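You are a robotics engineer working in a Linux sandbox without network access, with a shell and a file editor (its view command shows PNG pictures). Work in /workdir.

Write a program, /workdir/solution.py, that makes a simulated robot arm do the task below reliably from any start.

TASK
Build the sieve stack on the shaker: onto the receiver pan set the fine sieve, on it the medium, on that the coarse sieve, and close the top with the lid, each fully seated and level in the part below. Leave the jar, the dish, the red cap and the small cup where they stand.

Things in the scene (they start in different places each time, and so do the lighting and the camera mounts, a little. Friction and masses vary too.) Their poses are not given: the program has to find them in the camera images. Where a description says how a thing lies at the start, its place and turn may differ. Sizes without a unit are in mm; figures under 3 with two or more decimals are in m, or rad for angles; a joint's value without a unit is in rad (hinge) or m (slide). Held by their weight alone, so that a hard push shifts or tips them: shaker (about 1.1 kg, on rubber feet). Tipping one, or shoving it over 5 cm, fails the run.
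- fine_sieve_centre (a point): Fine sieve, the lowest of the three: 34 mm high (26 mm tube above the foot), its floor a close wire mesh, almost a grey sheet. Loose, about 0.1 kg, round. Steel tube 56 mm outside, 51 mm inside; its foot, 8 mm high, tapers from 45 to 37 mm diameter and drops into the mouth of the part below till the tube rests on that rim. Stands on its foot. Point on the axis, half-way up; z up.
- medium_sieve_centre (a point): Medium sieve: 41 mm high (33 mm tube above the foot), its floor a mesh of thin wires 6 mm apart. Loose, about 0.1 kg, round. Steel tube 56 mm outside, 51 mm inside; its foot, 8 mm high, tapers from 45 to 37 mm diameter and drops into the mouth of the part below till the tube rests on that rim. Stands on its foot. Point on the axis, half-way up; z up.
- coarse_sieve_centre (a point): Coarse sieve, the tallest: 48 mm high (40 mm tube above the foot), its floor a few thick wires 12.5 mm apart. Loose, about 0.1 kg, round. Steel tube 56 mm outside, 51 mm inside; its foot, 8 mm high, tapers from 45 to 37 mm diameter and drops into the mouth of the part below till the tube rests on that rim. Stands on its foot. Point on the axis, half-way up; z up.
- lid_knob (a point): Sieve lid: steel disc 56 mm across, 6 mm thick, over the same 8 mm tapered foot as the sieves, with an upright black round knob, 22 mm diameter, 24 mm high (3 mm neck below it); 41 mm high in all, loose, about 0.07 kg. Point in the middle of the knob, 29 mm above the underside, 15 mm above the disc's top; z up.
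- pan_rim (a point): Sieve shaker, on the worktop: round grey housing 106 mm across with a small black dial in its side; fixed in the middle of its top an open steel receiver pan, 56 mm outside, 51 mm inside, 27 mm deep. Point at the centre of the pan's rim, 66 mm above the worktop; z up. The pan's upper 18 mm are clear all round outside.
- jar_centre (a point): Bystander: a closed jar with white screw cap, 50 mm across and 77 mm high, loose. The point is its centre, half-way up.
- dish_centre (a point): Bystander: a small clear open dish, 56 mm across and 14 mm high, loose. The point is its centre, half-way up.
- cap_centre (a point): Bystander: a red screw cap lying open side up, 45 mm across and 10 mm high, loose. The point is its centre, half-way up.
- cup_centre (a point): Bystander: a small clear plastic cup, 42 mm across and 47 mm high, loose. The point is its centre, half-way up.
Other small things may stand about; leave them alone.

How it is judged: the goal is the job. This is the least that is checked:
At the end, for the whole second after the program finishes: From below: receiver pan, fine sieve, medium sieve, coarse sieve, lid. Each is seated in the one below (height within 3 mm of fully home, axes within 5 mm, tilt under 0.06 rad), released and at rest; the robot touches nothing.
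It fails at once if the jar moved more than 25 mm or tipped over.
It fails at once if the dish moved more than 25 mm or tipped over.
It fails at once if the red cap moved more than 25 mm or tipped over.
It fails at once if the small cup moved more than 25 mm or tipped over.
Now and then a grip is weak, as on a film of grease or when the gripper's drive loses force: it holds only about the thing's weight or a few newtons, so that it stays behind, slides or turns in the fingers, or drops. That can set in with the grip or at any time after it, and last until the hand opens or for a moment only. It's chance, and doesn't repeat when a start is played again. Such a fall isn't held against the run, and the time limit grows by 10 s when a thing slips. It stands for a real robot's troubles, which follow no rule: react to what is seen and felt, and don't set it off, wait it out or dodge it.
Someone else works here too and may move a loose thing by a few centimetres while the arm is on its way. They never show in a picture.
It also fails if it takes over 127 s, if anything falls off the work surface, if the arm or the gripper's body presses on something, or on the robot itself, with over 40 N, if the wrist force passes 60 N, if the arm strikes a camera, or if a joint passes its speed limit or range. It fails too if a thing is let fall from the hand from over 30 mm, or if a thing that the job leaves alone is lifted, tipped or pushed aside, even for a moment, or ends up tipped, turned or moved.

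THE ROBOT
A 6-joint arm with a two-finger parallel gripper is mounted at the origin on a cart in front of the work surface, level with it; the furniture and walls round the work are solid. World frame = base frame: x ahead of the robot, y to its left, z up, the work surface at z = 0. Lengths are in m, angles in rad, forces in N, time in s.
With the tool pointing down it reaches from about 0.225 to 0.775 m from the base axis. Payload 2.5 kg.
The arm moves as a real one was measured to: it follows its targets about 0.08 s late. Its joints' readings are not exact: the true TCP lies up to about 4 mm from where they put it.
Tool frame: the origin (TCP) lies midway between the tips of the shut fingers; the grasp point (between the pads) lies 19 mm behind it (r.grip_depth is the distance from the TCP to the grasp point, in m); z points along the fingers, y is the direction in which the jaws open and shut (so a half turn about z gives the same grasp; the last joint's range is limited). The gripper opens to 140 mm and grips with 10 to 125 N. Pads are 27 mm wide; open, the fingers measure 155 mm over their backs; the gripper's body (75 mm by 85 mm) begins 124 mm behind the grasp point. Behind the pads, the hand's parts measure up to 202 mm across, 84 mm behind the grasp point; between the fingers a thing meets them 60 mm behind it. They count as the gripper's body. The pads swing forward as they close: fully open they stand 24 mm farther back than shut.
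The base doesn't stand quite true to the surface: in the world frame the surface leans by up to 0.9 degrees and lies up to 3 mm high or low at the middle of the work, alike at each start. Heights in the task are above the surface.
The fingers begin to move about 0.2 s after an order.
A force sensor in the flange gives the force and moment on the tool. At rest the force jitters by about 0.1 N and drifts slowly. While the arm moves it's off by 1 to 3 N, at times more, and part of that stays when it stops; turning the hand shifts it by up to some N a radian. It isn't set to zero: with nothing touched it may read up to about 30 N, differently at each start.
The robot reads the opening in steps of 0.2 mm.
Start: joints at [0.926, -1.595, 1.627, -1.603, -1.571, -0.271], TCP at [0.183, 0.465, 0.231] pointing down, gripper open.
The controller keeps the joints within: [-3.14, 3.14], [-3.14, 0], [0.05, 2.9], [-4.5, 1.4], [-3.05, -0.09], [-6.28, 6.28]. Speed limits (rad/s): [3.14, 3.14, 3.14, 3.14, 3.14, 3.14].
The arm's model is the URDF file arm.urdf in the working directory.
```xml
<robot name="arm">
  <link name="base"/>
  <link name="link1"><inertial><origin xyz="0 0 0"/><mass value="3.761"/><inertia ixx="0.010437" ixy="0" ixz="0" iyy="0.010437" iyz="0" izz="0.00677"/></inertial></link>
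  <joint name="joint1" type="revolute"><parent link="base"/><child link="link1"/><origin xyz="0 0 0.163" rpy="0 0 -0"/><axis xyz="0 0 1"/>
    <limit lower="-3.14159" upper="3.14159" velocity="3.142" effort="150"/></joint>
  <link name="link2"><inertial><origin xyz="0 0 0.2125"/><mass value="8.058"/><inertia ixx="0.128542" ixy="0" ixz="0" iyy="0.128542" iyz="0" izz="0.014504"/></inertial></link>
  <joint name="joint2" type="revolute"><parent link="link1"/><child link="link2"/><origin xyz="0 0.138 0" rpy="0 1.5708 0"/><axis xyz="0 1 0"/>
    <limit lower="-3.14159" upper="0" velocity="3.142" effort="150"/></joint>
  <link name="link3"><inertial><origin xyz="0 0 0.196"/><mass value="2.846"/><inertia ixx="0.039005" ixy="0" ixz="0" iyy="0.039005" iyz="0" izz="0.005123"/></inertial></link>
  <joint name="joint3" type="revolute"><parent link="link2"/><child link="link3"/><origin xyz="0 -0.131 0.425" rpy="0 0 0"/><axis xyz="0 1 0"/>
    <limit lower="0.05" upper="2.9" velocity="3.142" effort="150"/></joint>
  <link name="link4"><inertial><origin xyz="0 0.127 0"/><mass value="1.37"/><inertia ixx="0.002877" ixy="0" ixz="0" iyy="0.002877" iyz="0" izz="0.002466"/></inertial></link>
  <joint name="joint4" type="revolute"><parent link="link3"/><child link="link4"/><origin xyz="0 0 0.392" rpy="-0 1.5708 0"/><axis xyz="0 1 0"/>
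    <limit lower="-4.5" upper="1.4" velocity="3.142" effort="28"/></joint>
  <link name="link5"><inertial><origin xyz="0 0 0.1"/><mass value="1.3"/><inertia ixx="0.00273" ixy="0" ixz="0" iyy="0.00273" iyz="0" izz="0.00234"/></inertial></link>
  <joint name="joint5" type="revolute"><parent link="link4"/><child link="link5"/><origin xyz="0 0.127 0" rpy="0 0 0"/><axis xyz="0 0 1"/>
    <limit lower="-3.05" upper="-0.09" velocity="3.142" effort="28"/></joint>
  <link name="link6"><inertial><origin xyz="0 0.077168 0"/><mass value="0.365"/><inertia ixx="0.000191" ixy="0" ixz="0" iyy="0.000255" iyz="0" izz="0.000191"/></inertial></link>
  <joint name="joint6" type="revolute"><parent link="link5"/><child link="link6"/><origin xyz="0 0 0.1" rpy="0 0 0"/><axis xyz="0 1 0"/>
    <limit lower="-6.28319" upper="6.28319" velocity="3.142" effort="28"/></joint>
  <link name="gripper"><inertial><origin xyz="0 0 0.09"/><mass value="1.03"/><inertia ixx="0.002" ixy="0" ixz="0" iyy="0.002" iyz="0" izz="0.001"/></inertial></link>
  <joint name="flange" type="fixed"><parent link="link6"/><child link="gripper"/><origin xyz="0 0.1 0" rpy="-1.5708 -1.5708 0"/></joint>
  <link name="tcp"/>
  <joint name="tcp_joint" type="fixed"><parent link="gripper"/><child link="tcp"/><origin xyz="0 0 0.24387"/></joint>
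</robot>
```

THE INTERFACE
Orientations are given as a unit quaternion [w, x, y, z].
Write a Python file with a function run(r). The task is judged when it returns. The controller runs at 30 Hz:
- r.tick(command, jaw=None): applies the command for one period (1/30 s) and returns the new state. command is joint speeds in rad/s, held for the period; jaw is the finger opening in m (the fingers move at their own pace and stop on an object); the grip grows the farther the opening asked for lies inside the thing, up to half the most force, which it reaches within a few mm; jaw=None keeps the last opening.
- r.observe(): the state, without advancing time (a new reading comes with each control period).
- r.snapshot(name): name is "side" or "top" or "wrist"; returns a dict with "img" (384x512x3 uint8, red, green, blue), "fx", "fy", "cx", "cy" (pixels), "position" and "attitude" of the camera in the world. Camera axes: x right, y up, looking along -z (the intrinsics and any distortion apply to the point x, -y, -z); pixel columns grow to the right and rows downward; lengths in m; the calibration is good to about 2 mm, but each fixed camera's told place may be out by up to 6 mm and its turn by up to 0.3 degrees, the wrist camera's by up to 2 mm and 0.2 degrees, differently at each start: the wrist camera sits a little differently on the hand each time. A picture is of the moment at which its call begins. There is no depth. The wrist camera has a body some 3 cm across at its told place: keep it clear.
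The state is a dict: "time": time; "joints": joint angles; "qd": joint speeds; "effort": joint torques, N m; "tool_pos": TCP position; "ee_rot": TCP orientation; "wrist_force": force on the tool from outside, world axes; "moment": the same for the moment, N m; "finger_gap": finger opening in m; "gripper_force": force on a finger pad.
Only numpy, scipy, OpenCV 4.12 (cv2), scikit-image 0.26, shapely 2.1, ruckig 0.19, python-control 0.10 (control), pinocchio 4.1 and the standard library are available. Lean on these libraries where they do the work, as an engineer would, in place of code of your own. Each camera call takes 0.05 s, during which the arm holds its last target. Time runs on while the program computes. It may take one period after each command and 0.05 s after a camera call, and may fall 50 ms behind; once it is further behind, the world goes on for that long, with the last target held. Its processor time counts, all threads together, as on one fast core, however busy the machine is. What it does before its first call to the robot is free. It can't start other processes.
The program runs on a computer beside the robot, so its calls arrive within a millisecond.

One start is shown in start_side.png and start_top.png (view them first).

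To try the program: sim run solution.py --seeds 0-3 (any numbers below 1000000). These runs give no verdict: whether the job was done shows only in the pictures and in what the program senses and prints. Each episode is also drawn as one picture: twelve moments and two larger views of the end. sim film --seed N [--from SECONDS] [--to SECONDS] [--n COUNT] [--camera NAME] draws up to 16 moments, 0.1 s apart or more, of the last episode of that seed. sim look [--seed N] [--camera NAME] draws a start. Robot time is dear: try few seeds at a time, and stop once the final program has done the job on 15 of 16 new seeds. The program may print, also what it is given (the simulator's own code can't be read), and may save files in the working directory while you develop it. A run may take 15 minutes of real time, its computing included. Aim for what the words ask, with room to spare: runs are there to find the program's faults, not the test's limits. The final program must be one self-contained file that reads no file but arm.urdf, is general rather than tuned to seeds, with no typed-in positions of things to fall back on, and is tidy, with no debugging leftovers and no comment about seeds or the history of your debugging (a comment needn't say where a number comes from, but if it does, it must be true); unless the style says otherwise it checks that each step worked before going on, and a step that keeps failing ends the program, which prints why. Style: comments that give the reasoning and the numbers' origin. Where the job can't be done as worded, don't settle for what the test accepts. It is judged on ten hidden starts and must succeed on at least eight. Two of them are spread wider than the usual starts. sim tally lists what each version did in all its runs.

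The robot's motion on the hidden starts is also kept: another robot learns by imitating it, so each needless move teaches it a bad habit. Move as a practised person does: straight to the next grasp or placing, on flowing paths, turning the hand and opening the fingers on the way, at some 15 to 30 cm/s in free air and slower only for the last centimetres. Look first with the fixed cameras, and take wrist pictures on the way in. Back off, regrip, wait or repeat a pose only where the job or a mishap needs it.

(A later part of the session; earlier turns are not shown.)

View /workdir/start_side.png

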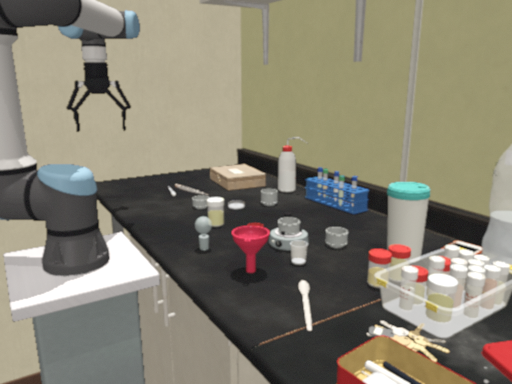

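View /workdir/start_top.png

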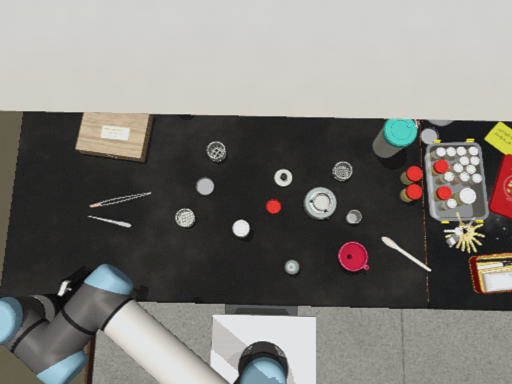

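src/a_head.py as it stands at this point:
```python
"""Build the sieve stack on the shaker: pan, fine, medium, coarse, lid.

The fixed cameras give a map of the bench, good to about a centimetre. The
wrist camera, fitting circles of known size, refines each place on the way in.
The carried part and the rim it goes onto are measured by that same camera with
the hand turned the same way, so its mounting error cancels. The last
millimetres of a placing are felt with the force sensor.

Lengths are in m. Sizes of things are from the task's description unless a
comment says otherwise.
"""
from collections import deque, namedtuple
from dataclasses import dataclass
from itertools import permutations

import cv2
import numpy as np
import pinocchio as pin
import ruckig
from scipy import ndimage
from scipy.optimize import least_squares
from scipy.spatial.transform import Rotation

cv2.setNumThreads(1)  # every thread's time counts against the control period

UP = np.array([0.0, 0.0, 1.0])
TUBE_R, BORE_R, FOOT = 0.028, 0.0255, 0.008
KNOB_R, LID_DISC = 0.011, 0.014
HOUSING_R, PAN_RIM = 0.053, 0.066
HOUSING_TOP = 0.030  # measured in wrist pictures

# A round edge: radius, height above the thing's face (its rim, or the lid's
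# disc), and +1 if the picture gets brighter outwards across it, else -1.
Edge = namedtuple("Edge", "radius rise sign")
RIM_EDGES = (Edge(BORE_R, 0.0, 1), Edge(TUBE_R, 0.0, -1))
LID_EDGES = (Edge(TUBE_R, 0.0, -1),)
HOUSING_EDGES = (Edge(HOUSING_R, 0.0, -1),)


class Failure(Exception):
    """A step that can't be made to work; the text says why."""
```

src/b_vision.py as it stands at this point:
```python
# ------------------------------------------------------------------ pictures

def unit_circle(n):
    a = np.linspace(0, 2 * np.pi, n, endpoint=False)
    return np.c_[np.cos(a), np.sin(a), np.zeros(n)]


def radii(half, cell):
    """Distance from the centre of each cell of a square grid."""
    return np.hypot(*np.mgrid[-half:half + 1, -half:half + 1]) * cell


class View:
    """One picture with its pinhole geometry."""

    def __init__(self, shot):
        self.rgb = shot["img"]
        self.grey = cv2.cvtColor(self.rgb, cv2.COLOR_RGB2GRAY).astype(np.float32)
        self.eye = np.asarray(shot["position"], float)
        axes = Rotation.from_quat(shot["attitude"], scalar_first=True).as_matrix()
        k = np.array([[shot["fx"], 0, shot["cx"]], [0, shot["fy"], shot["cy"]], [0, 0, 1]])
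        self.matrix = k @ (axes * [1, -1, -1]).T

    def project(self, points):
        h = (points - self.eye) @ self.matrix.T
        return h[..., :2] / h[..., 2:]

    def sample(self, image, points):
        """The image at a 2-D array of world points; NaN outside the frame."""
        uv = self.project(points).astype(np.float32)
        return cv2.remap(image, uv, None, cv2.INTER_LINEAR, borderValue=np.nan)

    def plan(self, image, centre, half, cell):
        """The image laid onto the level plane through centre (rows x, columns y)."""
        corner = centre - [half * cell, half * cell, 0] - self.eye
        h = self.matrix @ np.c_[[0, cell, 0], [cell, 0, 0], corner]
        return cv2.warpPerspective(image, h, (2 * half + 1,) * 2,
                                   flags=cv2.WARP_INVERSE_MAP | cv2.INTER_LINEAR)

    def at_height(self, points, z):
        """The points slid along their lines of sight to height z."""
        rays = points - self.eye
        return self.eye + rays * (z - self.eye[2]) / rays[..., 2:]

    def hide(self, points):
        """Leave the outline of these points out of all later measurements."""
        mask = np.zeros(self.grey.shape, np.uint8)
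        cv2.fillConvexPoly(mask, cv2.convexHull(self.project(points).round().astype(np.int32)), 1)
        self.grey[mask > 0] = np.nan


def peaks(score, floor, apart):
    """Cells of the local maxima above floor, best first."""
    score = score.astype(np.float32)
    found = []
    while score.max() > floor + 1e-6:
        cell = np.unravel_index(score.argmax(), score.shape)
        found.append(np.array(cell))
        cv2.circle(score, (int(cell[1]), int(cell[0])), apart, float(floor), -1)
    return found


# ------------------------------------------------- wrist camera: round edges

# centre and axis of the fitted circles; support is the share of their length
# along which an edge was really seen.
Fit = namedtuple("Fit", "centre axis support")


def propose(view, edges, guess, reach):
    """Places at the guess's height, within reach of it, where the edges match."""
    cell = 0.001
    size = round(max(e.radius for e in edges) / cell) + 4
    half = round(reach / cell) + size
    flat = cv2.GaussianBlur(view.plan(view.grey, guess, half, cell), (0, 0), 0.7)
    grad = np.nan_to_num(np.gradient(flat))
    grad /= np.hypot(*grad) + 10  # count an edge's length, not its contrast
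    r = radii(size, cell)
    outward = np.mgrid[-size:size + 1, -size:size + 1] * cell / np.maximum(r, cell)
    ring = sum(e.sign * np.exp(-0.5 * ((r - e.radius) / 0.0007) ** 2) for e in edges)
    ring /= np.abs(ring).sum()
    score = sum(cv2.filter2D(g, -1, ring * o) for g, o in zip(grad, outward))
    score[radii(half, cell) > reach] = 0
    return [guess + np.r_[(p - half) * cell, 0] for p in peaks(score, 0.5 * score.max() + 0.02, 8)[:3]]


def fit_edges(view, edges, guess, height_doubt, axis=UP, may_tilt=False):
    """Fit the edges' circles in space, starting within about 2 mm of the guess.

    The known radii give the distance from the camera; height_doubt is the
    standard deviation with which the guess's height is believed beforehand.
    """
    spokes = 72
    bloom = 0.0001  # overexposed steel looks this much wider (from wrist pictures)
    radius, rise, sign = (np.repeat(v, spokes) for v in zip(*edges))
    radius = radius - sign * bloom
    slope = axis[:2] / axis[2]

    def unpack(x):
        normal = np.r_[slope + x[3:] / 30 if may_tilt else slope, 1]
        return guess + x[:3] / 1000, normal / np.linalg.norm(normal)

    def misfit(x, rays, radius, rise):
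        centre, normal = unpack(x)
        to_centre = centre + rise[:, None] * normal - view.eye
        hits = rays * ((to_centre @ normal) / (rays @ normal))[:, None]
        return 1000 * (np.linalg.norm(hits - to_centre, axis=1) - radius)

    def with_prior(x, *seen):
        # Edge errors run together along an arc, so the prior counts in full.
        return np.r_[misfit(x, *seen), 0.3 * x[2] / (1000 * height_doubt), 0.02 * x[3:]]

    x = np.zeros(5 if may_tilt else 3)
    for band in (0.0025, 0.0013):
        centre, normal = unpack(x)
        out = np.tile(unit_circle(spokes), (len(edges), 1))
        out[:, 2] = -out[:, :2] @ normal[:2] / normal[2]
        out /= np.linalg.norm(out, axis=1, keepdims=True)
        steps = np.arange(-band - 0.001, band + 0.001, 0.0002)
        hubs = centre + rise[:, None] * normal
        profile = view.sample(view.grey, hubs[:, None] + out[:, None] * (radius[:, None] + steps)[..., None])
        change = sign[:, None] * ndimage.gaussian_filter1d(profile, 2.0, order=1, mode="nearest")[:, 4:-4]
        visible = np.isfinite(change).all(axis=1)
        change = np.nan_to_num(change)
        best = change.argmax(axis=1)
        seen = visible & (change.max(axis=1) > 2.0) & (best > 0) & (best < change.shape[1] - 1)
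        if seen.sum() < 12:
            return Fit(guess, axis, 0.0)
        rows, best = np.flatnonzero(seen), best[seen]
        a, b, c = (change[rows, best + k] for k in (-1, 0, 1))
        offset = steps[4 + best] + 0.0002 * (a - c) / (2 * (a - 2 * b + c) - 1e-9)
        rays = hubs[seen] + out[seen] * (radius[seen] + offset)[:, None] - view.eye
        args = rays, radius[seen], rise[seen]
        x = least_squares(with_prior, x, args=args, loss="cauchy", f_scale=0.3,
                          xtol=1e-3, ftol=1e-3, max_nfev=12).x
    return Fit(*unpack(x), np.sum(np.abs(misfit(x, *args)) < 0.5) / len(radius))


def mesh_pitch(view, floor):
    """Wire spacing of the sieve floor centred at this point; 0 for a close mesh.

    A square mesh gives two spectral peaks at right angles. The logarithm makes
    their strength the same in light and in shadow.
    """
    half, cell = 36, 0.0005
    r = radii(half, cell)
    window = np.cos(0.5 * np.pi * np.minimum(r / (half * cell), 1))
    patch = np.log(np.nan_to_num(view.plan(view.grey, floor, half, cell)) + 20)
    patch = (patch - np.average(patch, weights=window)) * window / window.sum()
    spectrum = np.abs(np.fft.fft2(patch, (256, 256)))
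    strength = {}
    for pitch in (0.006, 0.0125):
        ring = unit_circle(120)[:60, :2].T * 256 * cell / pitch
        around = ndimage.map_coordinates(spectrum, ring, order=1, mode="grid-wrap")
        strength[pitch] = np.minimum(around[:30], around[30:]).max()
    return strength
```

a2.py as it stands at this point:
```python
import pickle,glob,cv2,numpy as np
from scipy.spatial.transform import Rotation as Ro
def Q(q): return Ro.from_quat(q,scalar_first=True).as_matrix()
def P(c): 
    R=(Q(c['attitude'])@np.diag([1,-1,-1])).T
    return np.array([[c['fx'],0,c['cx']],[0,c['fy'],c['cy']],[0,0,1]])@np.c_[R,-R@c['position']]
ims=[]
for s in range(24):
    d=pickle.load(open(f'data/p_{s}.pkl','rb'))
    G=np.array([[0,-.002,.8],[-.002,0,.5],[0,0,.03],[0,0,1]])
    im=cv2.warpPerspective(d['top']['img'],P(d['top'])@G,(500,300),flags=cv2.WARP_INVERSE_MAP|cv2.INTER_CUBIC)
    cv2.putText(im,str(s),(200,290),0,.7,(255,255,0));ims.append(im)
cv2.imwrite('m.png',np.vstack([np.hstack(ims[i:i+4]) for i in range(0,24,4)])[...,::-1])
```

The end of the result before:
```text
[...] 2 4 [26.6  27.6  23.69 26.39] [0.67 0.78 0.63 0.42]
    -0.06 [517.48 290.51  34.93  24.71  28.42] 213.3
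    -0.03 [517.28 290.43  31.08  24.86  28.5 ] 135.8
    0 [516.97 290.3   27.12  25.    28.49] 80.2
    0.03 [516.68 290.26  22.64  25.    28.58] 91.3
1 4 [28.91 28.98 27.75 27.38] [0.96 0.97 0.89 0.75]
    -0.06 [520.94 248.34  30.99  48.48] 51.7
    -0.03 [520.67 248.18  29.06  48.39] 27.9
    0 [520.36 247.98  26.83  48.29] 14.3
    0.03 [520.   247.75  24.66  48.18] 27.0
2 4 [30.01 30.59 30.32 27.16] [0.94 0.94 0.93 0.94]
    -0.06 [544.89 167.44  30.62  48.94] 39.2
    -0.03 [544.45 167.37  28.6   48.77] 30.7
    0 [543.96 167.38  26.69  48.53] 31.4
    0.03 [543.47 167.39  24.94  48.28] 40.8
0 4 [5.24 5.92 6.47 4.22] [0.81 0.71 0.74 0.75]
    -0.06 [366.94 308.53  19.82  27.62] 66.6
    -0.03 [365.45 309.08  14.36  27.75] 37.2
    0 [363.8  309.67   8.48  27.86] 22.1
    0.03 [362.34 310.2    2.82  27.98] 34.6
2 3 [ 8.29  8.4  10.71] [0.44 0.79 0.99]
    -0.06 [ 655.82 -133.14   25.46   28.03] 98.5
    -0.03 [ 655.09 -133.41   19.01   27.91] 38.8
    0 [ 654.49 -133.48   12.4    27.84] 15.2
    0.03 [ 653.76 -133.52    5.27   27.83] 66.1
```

```bash
cd /workdir; python - <<'E'
import re
h=open('src/a_head.py').read()
a=h.index('TUBE_R, BORE_R');b=h.index('class Failure')
h=h[:a]+'''TUBE_R, FOOT, PAN_RIM = 0.028, 0.008, 0.066
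HOUSING_TOP = 0.030  # the shaker's round top face, triangulated from wrist pictures

# A round edge: its radius as triangulated from wrist pictures (the rims show a
# rolled lip), and +1 if the picture gets brighter outwards across it, else -1.
RIM_EDGES = ((0.0251, 1), (0.0286, -1))
DISC_EDGES = ((0.0280, -1),)
HOUSING_EDGES = ((0.0483, -1),)


@dataclass(eq=False)
class Part:
    """A loose part. Its face is what the camera measures: the rim, or the lid's disc."""
    name: str
    height: float
    face: float       # height of the face above the underside
    width: float      # where it is gripped
    tips: float       # TCP above the underside when gripped
    pitch: float      # wire spacing; 0 for the close mesh, None for the lid
    pos: np.ndarray = None  # centre of the face, when known

    @property
    def is_lid(self):
        return self.pitch is None

    @property
    def edges(self):
        return DISC_EDGES if self.is_lid else RIM_EDGES

    @property
    def opening(self):
        """13 mm of room on each side: enough for the errors, slim among neighbours."""
        return self.width + 0.026


def make_parts():
    """In stacking order. The finger tips stay some 6 mm above the rim or disc below them."""
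    return [Part("fine sieve", 0.034, 0.034, 0.056, 0.012, 0.0),
            Part("medium sieve", 0.041, 0.041, 0.056, 0.013, 0.006),
            Part("coarse sieve", 0.048, 0.048, 0.056, 0.014, 0.0125),
            Part("lid", 0.041, 0.014, 0.022, 0.021, None)]


'''+h[b:]
open('src/a_head.py','w').write(h)
v=open('src/b_vision.py').read()
v=v.replace("max(e.radius for e in edges)","edges[-1][0]").replace("sum(e.sign * np.exp(-0.5 * ((r - e.radius) / 0.0007) ** 2) for e in edges)","sum(sign * np.exp(-0.5 * ((r - radius) / 0.0007) ** 2) for radius, sign in edges)")
v=v.replace('''    bloom = 0.0001  # overexposed steel looks this much wider (from wrist pictures)
    radius, rise, sign = (np.repeat(v, spokes) for v in zip(*edges))
    radius = radius - sign * bloom
''','''    radius, sign = np.repeat(edges, spokes, axis=0).T
''')
v=v.replace("def misfit(x, rays, radius, rise):","def misfit(x, rays, radius):").replace("centre + rise[:, None] * normal - view.eye","centre - view.eye").replace("((to_centre @ normal) / (rays @ normal))[:, None]","(to_centre @ normal / (rays @ normal))[:, None]")
v=v.replace("        hubs = centre + rise[:, None] * normal\n","").replace("hubs[:, None] +","centre +").replace("hubs[seen] +","centre +").replace(", radius[seen], rise[seen]",", radius[seen]")
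v=v.replace("    return strength\n",'''    if strength[0.0125] > 0.06:  # the thick wires also excite the 6 mm peaks
        return 0.0125
    return 0.006 if strength[0.006] > 0.035 else 0.0


def has_knob(view, disc):
    """Whether a black knob stands on this bright disc (the dish has none)."""
    knob = view.sample(view.grey, (disc + 0.015 * UP + 0.005 * unit_circle(12))[None])
    plate = view.sample(view.grey, (disc + 0.024 * unit_circle(24))[None])
    return np.median(knob) < 0.6 * np.percentile(np.nan_to_num(plate), 75)


def sightings(view, edges, guess, reach, height_doubt=0.01, support=0.35):
    """Well-supported fits within reach of the guess, best first."""
    fits = [fit_edges(view, edges, p, height_doubt) for p in propose(view, edges, guess, reach)]
    return sorted((f for f in fits if f.support > support), key=lambda f: -f.support)
''')
open('src/b_vision.py','w').write(v)
E
cat > src/c_survey.py <<'E'
# ------------------------------------------------- fixed cameras: the bench

class Survey:
    """The top picture as a plan of the arm's reach, with the round things in it."""
    CELL, HALF = 0.002, 260
    CENTRE = np.array([0.5, 0.0, 0.03])  # mid-reach, at about the parts' height

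    def __init__(self, top, arm_balls):
        self.top = top
        self.rgb = top.plan(top.rgb, self.CENTRE, self.HALF, self.CELL)
        value = self.rgb.max(axis=2)
        # An opening wider than the shaker leaves the dark worktop with its
        # uneven lighting, and large bright things such as the shelf.
        ground = cv2.morphologyEx(cv2.blur(value, (3, 3)), cv2.MORPH_OPEN, np.ones((61, 61), np.uint8))
        hidden = cv2.dilate((ground > 115).astype(np.uint8), np.ones((5, 5), np.uint8))
        for centre, radius in arm_balls:
            spot = top.at_height(centre, self.CENTRE[2])
            scale = (top.eye[2] - spot[2]) / (top.eye[2] - centre[2])
            row, col = ((spot - self.CENTRE)[:2] / self.CELL + self.HALF).astype(int)
            cv2.circle(hidden, (int(col), int(row)), int(radius * scale / self.CELL), 1, -1)
        self.hidden = hidden > 0
        self.things = (cv2.subtract(value, ground) > 35) & ~self.hidden
        self.steel = self.things & (value - self.rgb.min(axis=2) < 0.3 * value)

    def point(self, cells):
        xy = (np.asarray(cells) - self.HALF) * self.CELL
        return self.CENTRE + np.concatenate([xy, np.zeros_like(xy[..., :1])], axis=-1)

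    def cover(self, mask, inner, outer):
        """Share of the visible part of a ring round each cell that the mask covers."""
        r = radii(round(outer / self.CELL), self.CELL)
        ring = ((r >= inner) & (r <= outer)).astype(np.float32)
        filled, visible = (cv2.filter2D(m.astype(np.float32), -1, ring / ring.sum())
                           for m in (mask, ~self.hidden))
        return filled / np.maximum(visible, 0.35)

    def discs(self, radius, floor):
        """Cells of grey discs of this radius standing on the dark worktop, best first."""
        score = (self.cover(self.steel, radius - 0.008, radius)
                 - 0.5 * self.cover(self.things, radius + 0.006, radius + 0.012))
        reach = np.linalg.norm(self.point(np.moveaxis(np.indices(score.shape), 0, -1))[..., :2], axis=2)
        score[(reach < 0.25) | (reach > 0.8)] = 0
        score = cv2.GaussianBlur(score, (0, 0), 1.0)
        return peaks(score[:-20, :-20], floor, round(1.8 * radius / self.CELL))

    def shaker(self):
        """Centre of the housing's top face, or None."""
        found = self.discs(HOUSING_EDGES[0][0], 0.7)
        return self.top.at_height(self.point(found[0]), HOUSING_TOP) if found else None

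    def parts(self, shaker):
        """The lid's place (or None), and the sieves' places with the brightness
        and the blotchiness of their floors."""
        grey = self.rgb.mean(axis=2, dtype=np.float32)
        detail = np.abs(grey - cv2.GaussianBlur(grey, (0, 0), 1.5))
        r = radii(15, self.CELL)
        lid, sieves = None, []
        for row, col in self.discs(TUBE_R, 0.72):
            spot, box = self.point((row, col)), np.s_[row - 15:row + 16, col - 15:col + 16]
            if min(row, col) < 15 or shaker is not None and distance(spot, shaker) < 0.06:
                continue
            shown = ~self.hidden[box]
            floor = shown & (r < 0.017)
            if floor.sum() < 30:
                continue
            level = grey[box] / np.percentile(grey[box][shown & (r < TUBE_R)], 90)
            texture = np.median((detail[box] / grey[box] * level)[floor])
            if np.mean(level[floor] < 0.45) > 0.25 and np.median(level[shown & (abs(r - 0.022) < 0.003)]) > 0.88:
                lid = spot if lid is None else lid
            elif texture > 0.015:  # the dish and the jar's cap are plain
                sieves.append((spot, level[floor].mean(), level[floor].std()))
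        return lid, sieves[:3]

    def obstacles(self, side, known):
        """Points (x, y, height) on everything but the known things (centre, radius).

        A thing reaches as high as the side camera sees something other than
        worktop along the top camera's lines of sight to it. Things standing
        behind it can only make it seem taller.
        """
        mask = self.things.astype(np.uint8)
        for centre, radius in known:
            row, col = ((centre - self.CENTRE)[:2] / self.CELL + self.HALF).round().astype(int)
            cv2.circle(mask, (int(col), int(row)), round(radius / self.CELL), 0, -1)
        solid = cv2.dilate((side.rgb.max(axis=2) > 80).astype(np.float32), np.ones((3, 3), np.uint8))
        levels = np.arange(0.02, 0.21, 0.01)
        points = [np.zeros((0, 3))]
        for outline in cv2.findContours(mask, cv2.RETR_EXTERNAL, cv2.CHAIN_APPROX_NONE)[0]:
            edge = self.point(outline[::3, 0, ::-1])
            if cv2.contourArea(outline) < 25 or edge[:, 0].max() < 0.2:  # a speck; the cart
                continue
            core = 0.5 * (edge + edge.mean(axis=0))
            rays = np.array([self.top.at_height(core, z) for z in levels])
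            empty = np.nan_to_num(side.sample(solid, rays), nan=1).mean(axis=1) < 0.1
            height = levels[np.argmax(empty) if empty.any() else -1]
            # Nothing here stands taller than 2.5 times its width.
            height = min(height, 2.5 * min(cv2.minAreaRect(outline)[1]) * self.CELL)
            points += [self.top.at_height(edge, height * share) for share in (0.3, 0.65, 1.0)]
        return np.vstack(points)


def distance(a, b):
    """Distance seen from above."""
    return np.hypot(a[0] - b[0], a[1] - b[1])


def name_sieves(sieves, found):
    """Match sieves to what the top camera found. At its 3 mm a pixel the meshes
    blur: the coarse floor looks blotchy and the fine one bright (typical
    values from top pictures). The wrist camera has the last word."""
    typical = {0.0: (0.87, 0.09), 0.006: (0.76, 0.12), 0.0125: (0.70, 0.21)}

    def mismatch(order):
        return sum((typical[s.pitch][0] - bright) ** 2 + 4 * (typical[s.pitch][1] - blotchy) ** 2
                   for s, (_, bright, blotchy) in zip(order, found))

    return zip(min(permutations(sieves, len(found)), key=mismatch), (f[0] for f in found))


E
cat > src/d_arm.py <<'E'
# -------------------------------------------------------------------- motion

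PERIOD = 1 / 30
FREE_SPEED, NEAR_SPEED, FEEL_SPEED = 0.28, 0.10, 0.014


def attitude(pose):
    """A pose is (x, y, z, yaw, pitch). Yaw is the heading of the camera's side of
    the hand; pitch turns about the jaws' axis, 0 pointing straight down."""
    return Rotation.from_euler("ZY", pose[3:]).as_matrix() * [1, -1, -1]


def stroke(change, speed=FREE_SPEED):
    """Jerk-limited straight move from rest to rest: the displacement at each period."""
    change = np.r_[change, np.zeros(5 - len(change))]
    length = max(np.linalg.norm(change[:3]), 0.18 * np.abs(change[3:]).max())  # turns at 1.5 rad/s
    if length < 1e-5:
        return change[None]
    ask, path = ruckig.InputParameter(1), ruckig.Trajectory(1)
    ask.target_position, ask.max_velocity = [length], [speed]
    ask.max_acceleration, ask.max_jerk = [0.9], [6.0]
    ruckig.Ruckig(1).calculate(ask, path)
    times = np.minimum(np.arange(1, int(path.duration / PERIOD) + 2) * PERIOD, path.duration)
    return np.outer([path.at_time(t)[0][0] / length for t in times], change)


def delayed(path, start, n):
    """The stroke's displacement over n periods if it begins at period start."""
    return np.vstack([0 * path[:1], path])[np.clip(np.arange(n) - start + 1, 0, len(path))]


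class Arm:
    """Plays a plan of poses. Strokes are added on top of what is still to be
    played, so corners round off and corrections merge into the motion."""

    def __init__(self, r):
        self.model = pin.buildModelFromUrdf("arm.urdf")
        self.data = self.model.createData()
        self.tcp = self.model.getFrameId("tcp")
        self.r, self.state, self.jaw = r, r.observe(), None
        self.q = np.array(self.state["joints"])
        heading = Rotation.from_quat(self.state["ee_rot"], scalar_first=True).apply([1, 0, 0])
        self.pose = np.r_[self.state["tool_pos"], np.arctan2(heading[1], heading[0]), 0]
        self.plan = np.zeros((0, 5))
        self.forces = deque([self.state["wrist_force"]], maxlen=8)

    @property
    def goal(self):
        return (self.plan[-1] if len(self.plan) else self.pose).copy()

    @property
    def tip(self):
        return np.array(self.state["tool_pos"])

    def add(self, path, start=0):
        start = max(start, 0)
        n = max(len(self.plan), start + len(path))
        self.plan = np.vstack([self.plan, np.tile(self.goal, (n - len(self.plan), 1))]) + delayed(path, start, n)

    def step(self):
        if len(self.plan):
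            self.pose, self.plan = self.plan[0], self.plan[1:]
        q, want = self.q.copy(), attitude(self.pose)
        for _ in range(3):  # Newton steps from the previous solution
            jac = pin.computeFrameJacobian(self.model, self.data, q, self.tcp, pin.LOCAL_WORLD_ALIGNED)
            pin.framesForwardKinematics(self.model, self.data, q)
            at = self.data.oMf[self.tcp]
            error = np.r_[self.pose[:3] - at.translation, pin.log3(want @ at.rotation.T)]
            q += jac.T @ np.linalg.solve(jac @ jac.T + 1e-5 * np.eye(6), error)
        speeds = (q - self.q) / PERIOD
        speeds /= max(1.0, np.abs(speeds).max() / 2.5)  # the limit is 3.14 rad/s
        self.q += speeds * PERIOD
        self.state = self.r.tick(speeds, self.jaw)
        self.forces.append(self.state["wrist_force"])

    def play(self, leave=0, stop=lambda: False):
        """Play until only `leave` periods of the plan remain. True if stop() ended it."""
        while len(self.plan) > leave:
            self.step()
            if stop():
                return True
        return False

    def wait(self, seconds, stop=lambda: False):
        for _ in range(round(seconds / PERIOD)):
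            self.step()
            if stop():
                return True
        return False

    def yield_to_contact(self):
        """Drop the plan and take the target back to where the lagging arm is."""
        self.plan = np.r_[self.tip, self.pose[3:]][None]

    def brake(self):
        """Fade the planned motion out over a third of a second."""
        steps = np.diff(np.vstack([self.pose, self.plan[:10]]), axis=0)
        fade = np.cos(np.arange(1, len(steps) + 1) * np.pi / 22) ** 2
        self.plan = self.pose + np.cumsum(steps * fade[:, None], axis=0)

    def pushed_up(self, newtons):
        """A test for an upward force beyond the present reading (the sensor has no zero)."""
        zero = np.mean(self.forces, axis=0)[2]
        return lambda: self.state["wrist_force"][2] - zero > newtons

    def look(self, camera="wrist"):
        self.state = self.r.observe()  # the picture is of this moment
        return View(self.r.snapshot(camera))

    def balls(self):
        """Spheres (centre, radius) that cover the arm and the hand."""
        pin.framesForwardKinematics(self.model, self.data, np.array(self.state["joints"]))
        chain = [self.data.oMi[i].translation.copy() for i in range(1, 7)] + [self.tip]
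        chain.insert(2, self.data.oMi[2].act(0.425 * UP))  # the upper arm's far end, from the URDF
        return [(p, 0.075) for a, b in zip(chain, chain[1:]) for p in np.linspace(a, b, 8)]


def hand_boxes(opening, load):
    """The hand seen from above, as boxes (centre ahead, half length, half width,
    underside above the TCP): pads, finger links, body, camera, carried part."""
    boxes = [(0, 0.014, opening / 2 + 0.009, 0.0), (0, 0.020, opening / 2 + 0.036, 0.045),
             (0, 0.045, 0.045, 0.135), (0.066, 0.022, 0.032, 0.200)]
    return boxes + ([(0, TUBE_R, TUBE_R, -load.tips)] if load else [])


def gaps(poses, box, points):
    """Level distance from the box, at each pose, to each point."""
    dx, dy = (points[:, k] - poses[:, k, None] for k in (0, 1))
    c, s = np.cos(poses[:, 3, None]), np.sin(poses[:, 3, None])
    ahead, across = np.abs(c * dx + s * dy - box[0]), np.abs(c * dy - s * dx)
    return np.hypot(np.maximum(ahead - box[1], 0), np.maximum(across - box[2], 0))


def best_yaw(spot, opening, points, wish):
    """The yaw nearest the wished one that leaves the hand room at this spot.
    The camera's side is kept within a quarter turn and a bit of facing outwards."""
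    yaws = wish + np.radians(np.arange(-180, 181, 5))
    yaws = yaws[np.abs(yaws - np.arctan2(spot[1], spot[0])) < 2.0]
    poses = np.c_[np.tile(spot, (len(yaws), 1)), yaws]
    points = points[np.linalg.norm(points[:, :2] - spot[:2], axis=1) < 0.15]
    room = np.full(len(yaws), 0.025)  # more than this is of no use
    for box in hand_boxes(opening, None):
        tall = points[points[:, 2] > spot[2] + box[3] - 0.008]
        room = np.minimum(room, gaps(poses, box, tall).min(axis=1, initial=1.0))
    return yaws[np.argmax(room - 0.005 * np.abs(yaws - wish))]


def plan_arch(arm, goal, boxes, points, clear_of_start):
    """Add one arch from the arm's goal to this one: rise, cross and sink overlap as
    far as the obstacles allow. The crossing begins at the height clear_of_start."""
    start = arm.goal
    cross = stroke((goal - start) * [1, 1, 0, 1, 1])
    poses = start + cross
    low, high = np.minimum(start, goal)[:2] - 0.13, np.maximum(start, goal)[:2] + 0.13
    points = points[((points[:, :2] > low) & (points[:, :2] < high)).all(axis=1)]
    need = np.minimum(clear_of_start, np.linspace(clear_of_start, goal[2], len(cross)))
    for box in boxes:  # pass 15 mm beside things or 20 mm above them
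        tops = np.where(gaps(poses, box, points) < 0.015, points[:, 2] + 0.02 - box[3], 0)
        need = np.maximum(need, tops.max(axis=1, initial=0))
    need[np.abs(cross[:, :4]).max(axis=1) < 0.002] = 0
    need[np.abs(cross - cross[-1])[:, :4].max(axis=1) < 0.002] = 0
    crest = max(need.max() + 0.002, start[2], goal[2] + min(0.03, 0.3 * distance(start, goal)))
    rise, sink = stroke([0, 0, crest - start[2]]), stroke([0, 0, goal[2] - crest])
    n = len(rise) + len(cross) + len(sink)
    height = start[2] + delayed(rise, 0, n)[:, 2]
    t_cross = next(t for t in range(len(rise) + 1) if (height[t:t + len(cross)] >= need).all())
    during = slice(t_cross, t_cross + len(cross))
    t_sink = next(t for t in range(max(during.stop - len(sink) + 3, 0), n)
                  if ((height + delayed(sink, t, n)[:, 2])[during] >= need).all())
    now = len(arm.plan) - 5  # overlap the tail of whatever is being played
    for path, t in ((rise, 0), (cross, t_cross), (sink, t_sink)):
        arm.add(path, max(now, 0) + t)


E
cat > build.sh <<'E'
cat src/[a-e]_*.py > solution.py; cat solution.py src/z_rec.py > dev.py
E
touch src/z_rec.py src/e_job.py; sh build.sh
cat > a7.py <<'E'
from solution import *
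import pickle,time,sys
class R:
    def observe(s): return pickle.load(open('data/f_1799217398521.pkl','rb'))['log'][0][1]
arm=Arm(R());ims=[]
for s in range(int(sys.argv[1]),int(sys.argv[1])+24):
    d=pickle.load(open(f'data/p_{s}.pkl','rb'));t=time.process_time()
    S=Survey(View(d['top']),arm.balls());sh=S.shaker();lid,sv=S.parts(sh);P=make_parts()
    known=[(sh,.06),(lid,.036)]+[(p[0],.038) for p in sv]
    ob=S.obstacles(View(d['side']),known);t=time.process_time()-t
    im=S.rgb.copy();im[S.hidden]//=2
    px=lambda p:tuple(((p-S.CENTRE)[1::-1]/S.CELL+S.HALF).astype(int).tolist())
    for p in ob: cv2.circle(im,px(p),0,cv2.applyColorMap(np.uint8([[p[2]*1270]]),cv2.COLORMAP_JET)[0,0,::-1].tolist(),-1)
    for n,p in [('S',sh),('L',lid)]+[(a.name[0],b) for a,b in name_sieves(P[:3],sv)]: cv2.putText(im,n,(px(p)[0]+12,px(p)[1]),0,.7,(255,255,0),2)
    print(s,len(sv),len(ob),round(t,3),[round(x,2) for x in (0,)]);ims.append(im[100:410,10:510])
cv2.imwrite('m.png',np.vstack([np.hstack(ims[i:i+4]) for i in range(0,24,4)])[...,::-1])
E
python a7.py 0
```

View /workdir/m.png

```text
0 3 2346 0.202 [0]
1 3 2124 0.144 [0]
2 3 2433 0.132 [0]
3 3 1947 0.171 [0]
4 3 1794 0.153 [0]
5 3 2424 0.161 [0]
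6 3 2022 0.179 [0]
7 3 1818 0.154 [0]
8 3 2451 0.16 [0]
9 3 2976 0.17 [0]
10 3 2208 0.157 [0]
11 3 3252 0.16 [0]
12 3 2289 0.182 [0]
13 3 1755 0.168 [0]
14 3 3261 0.192 [0]
15 3 2622 0.174 [0]
16 3 2526 0.164 [0]
17 3 1827 0.136 [0]
18 3 3324 0.196 [0]
19 3 2403 0.147 [0]
20 3 1614 0.189 [0]
21 3 1920 0.13 [0]
22 3 1794 0.163 [0]
23 3 2451 0.157 [0]
```

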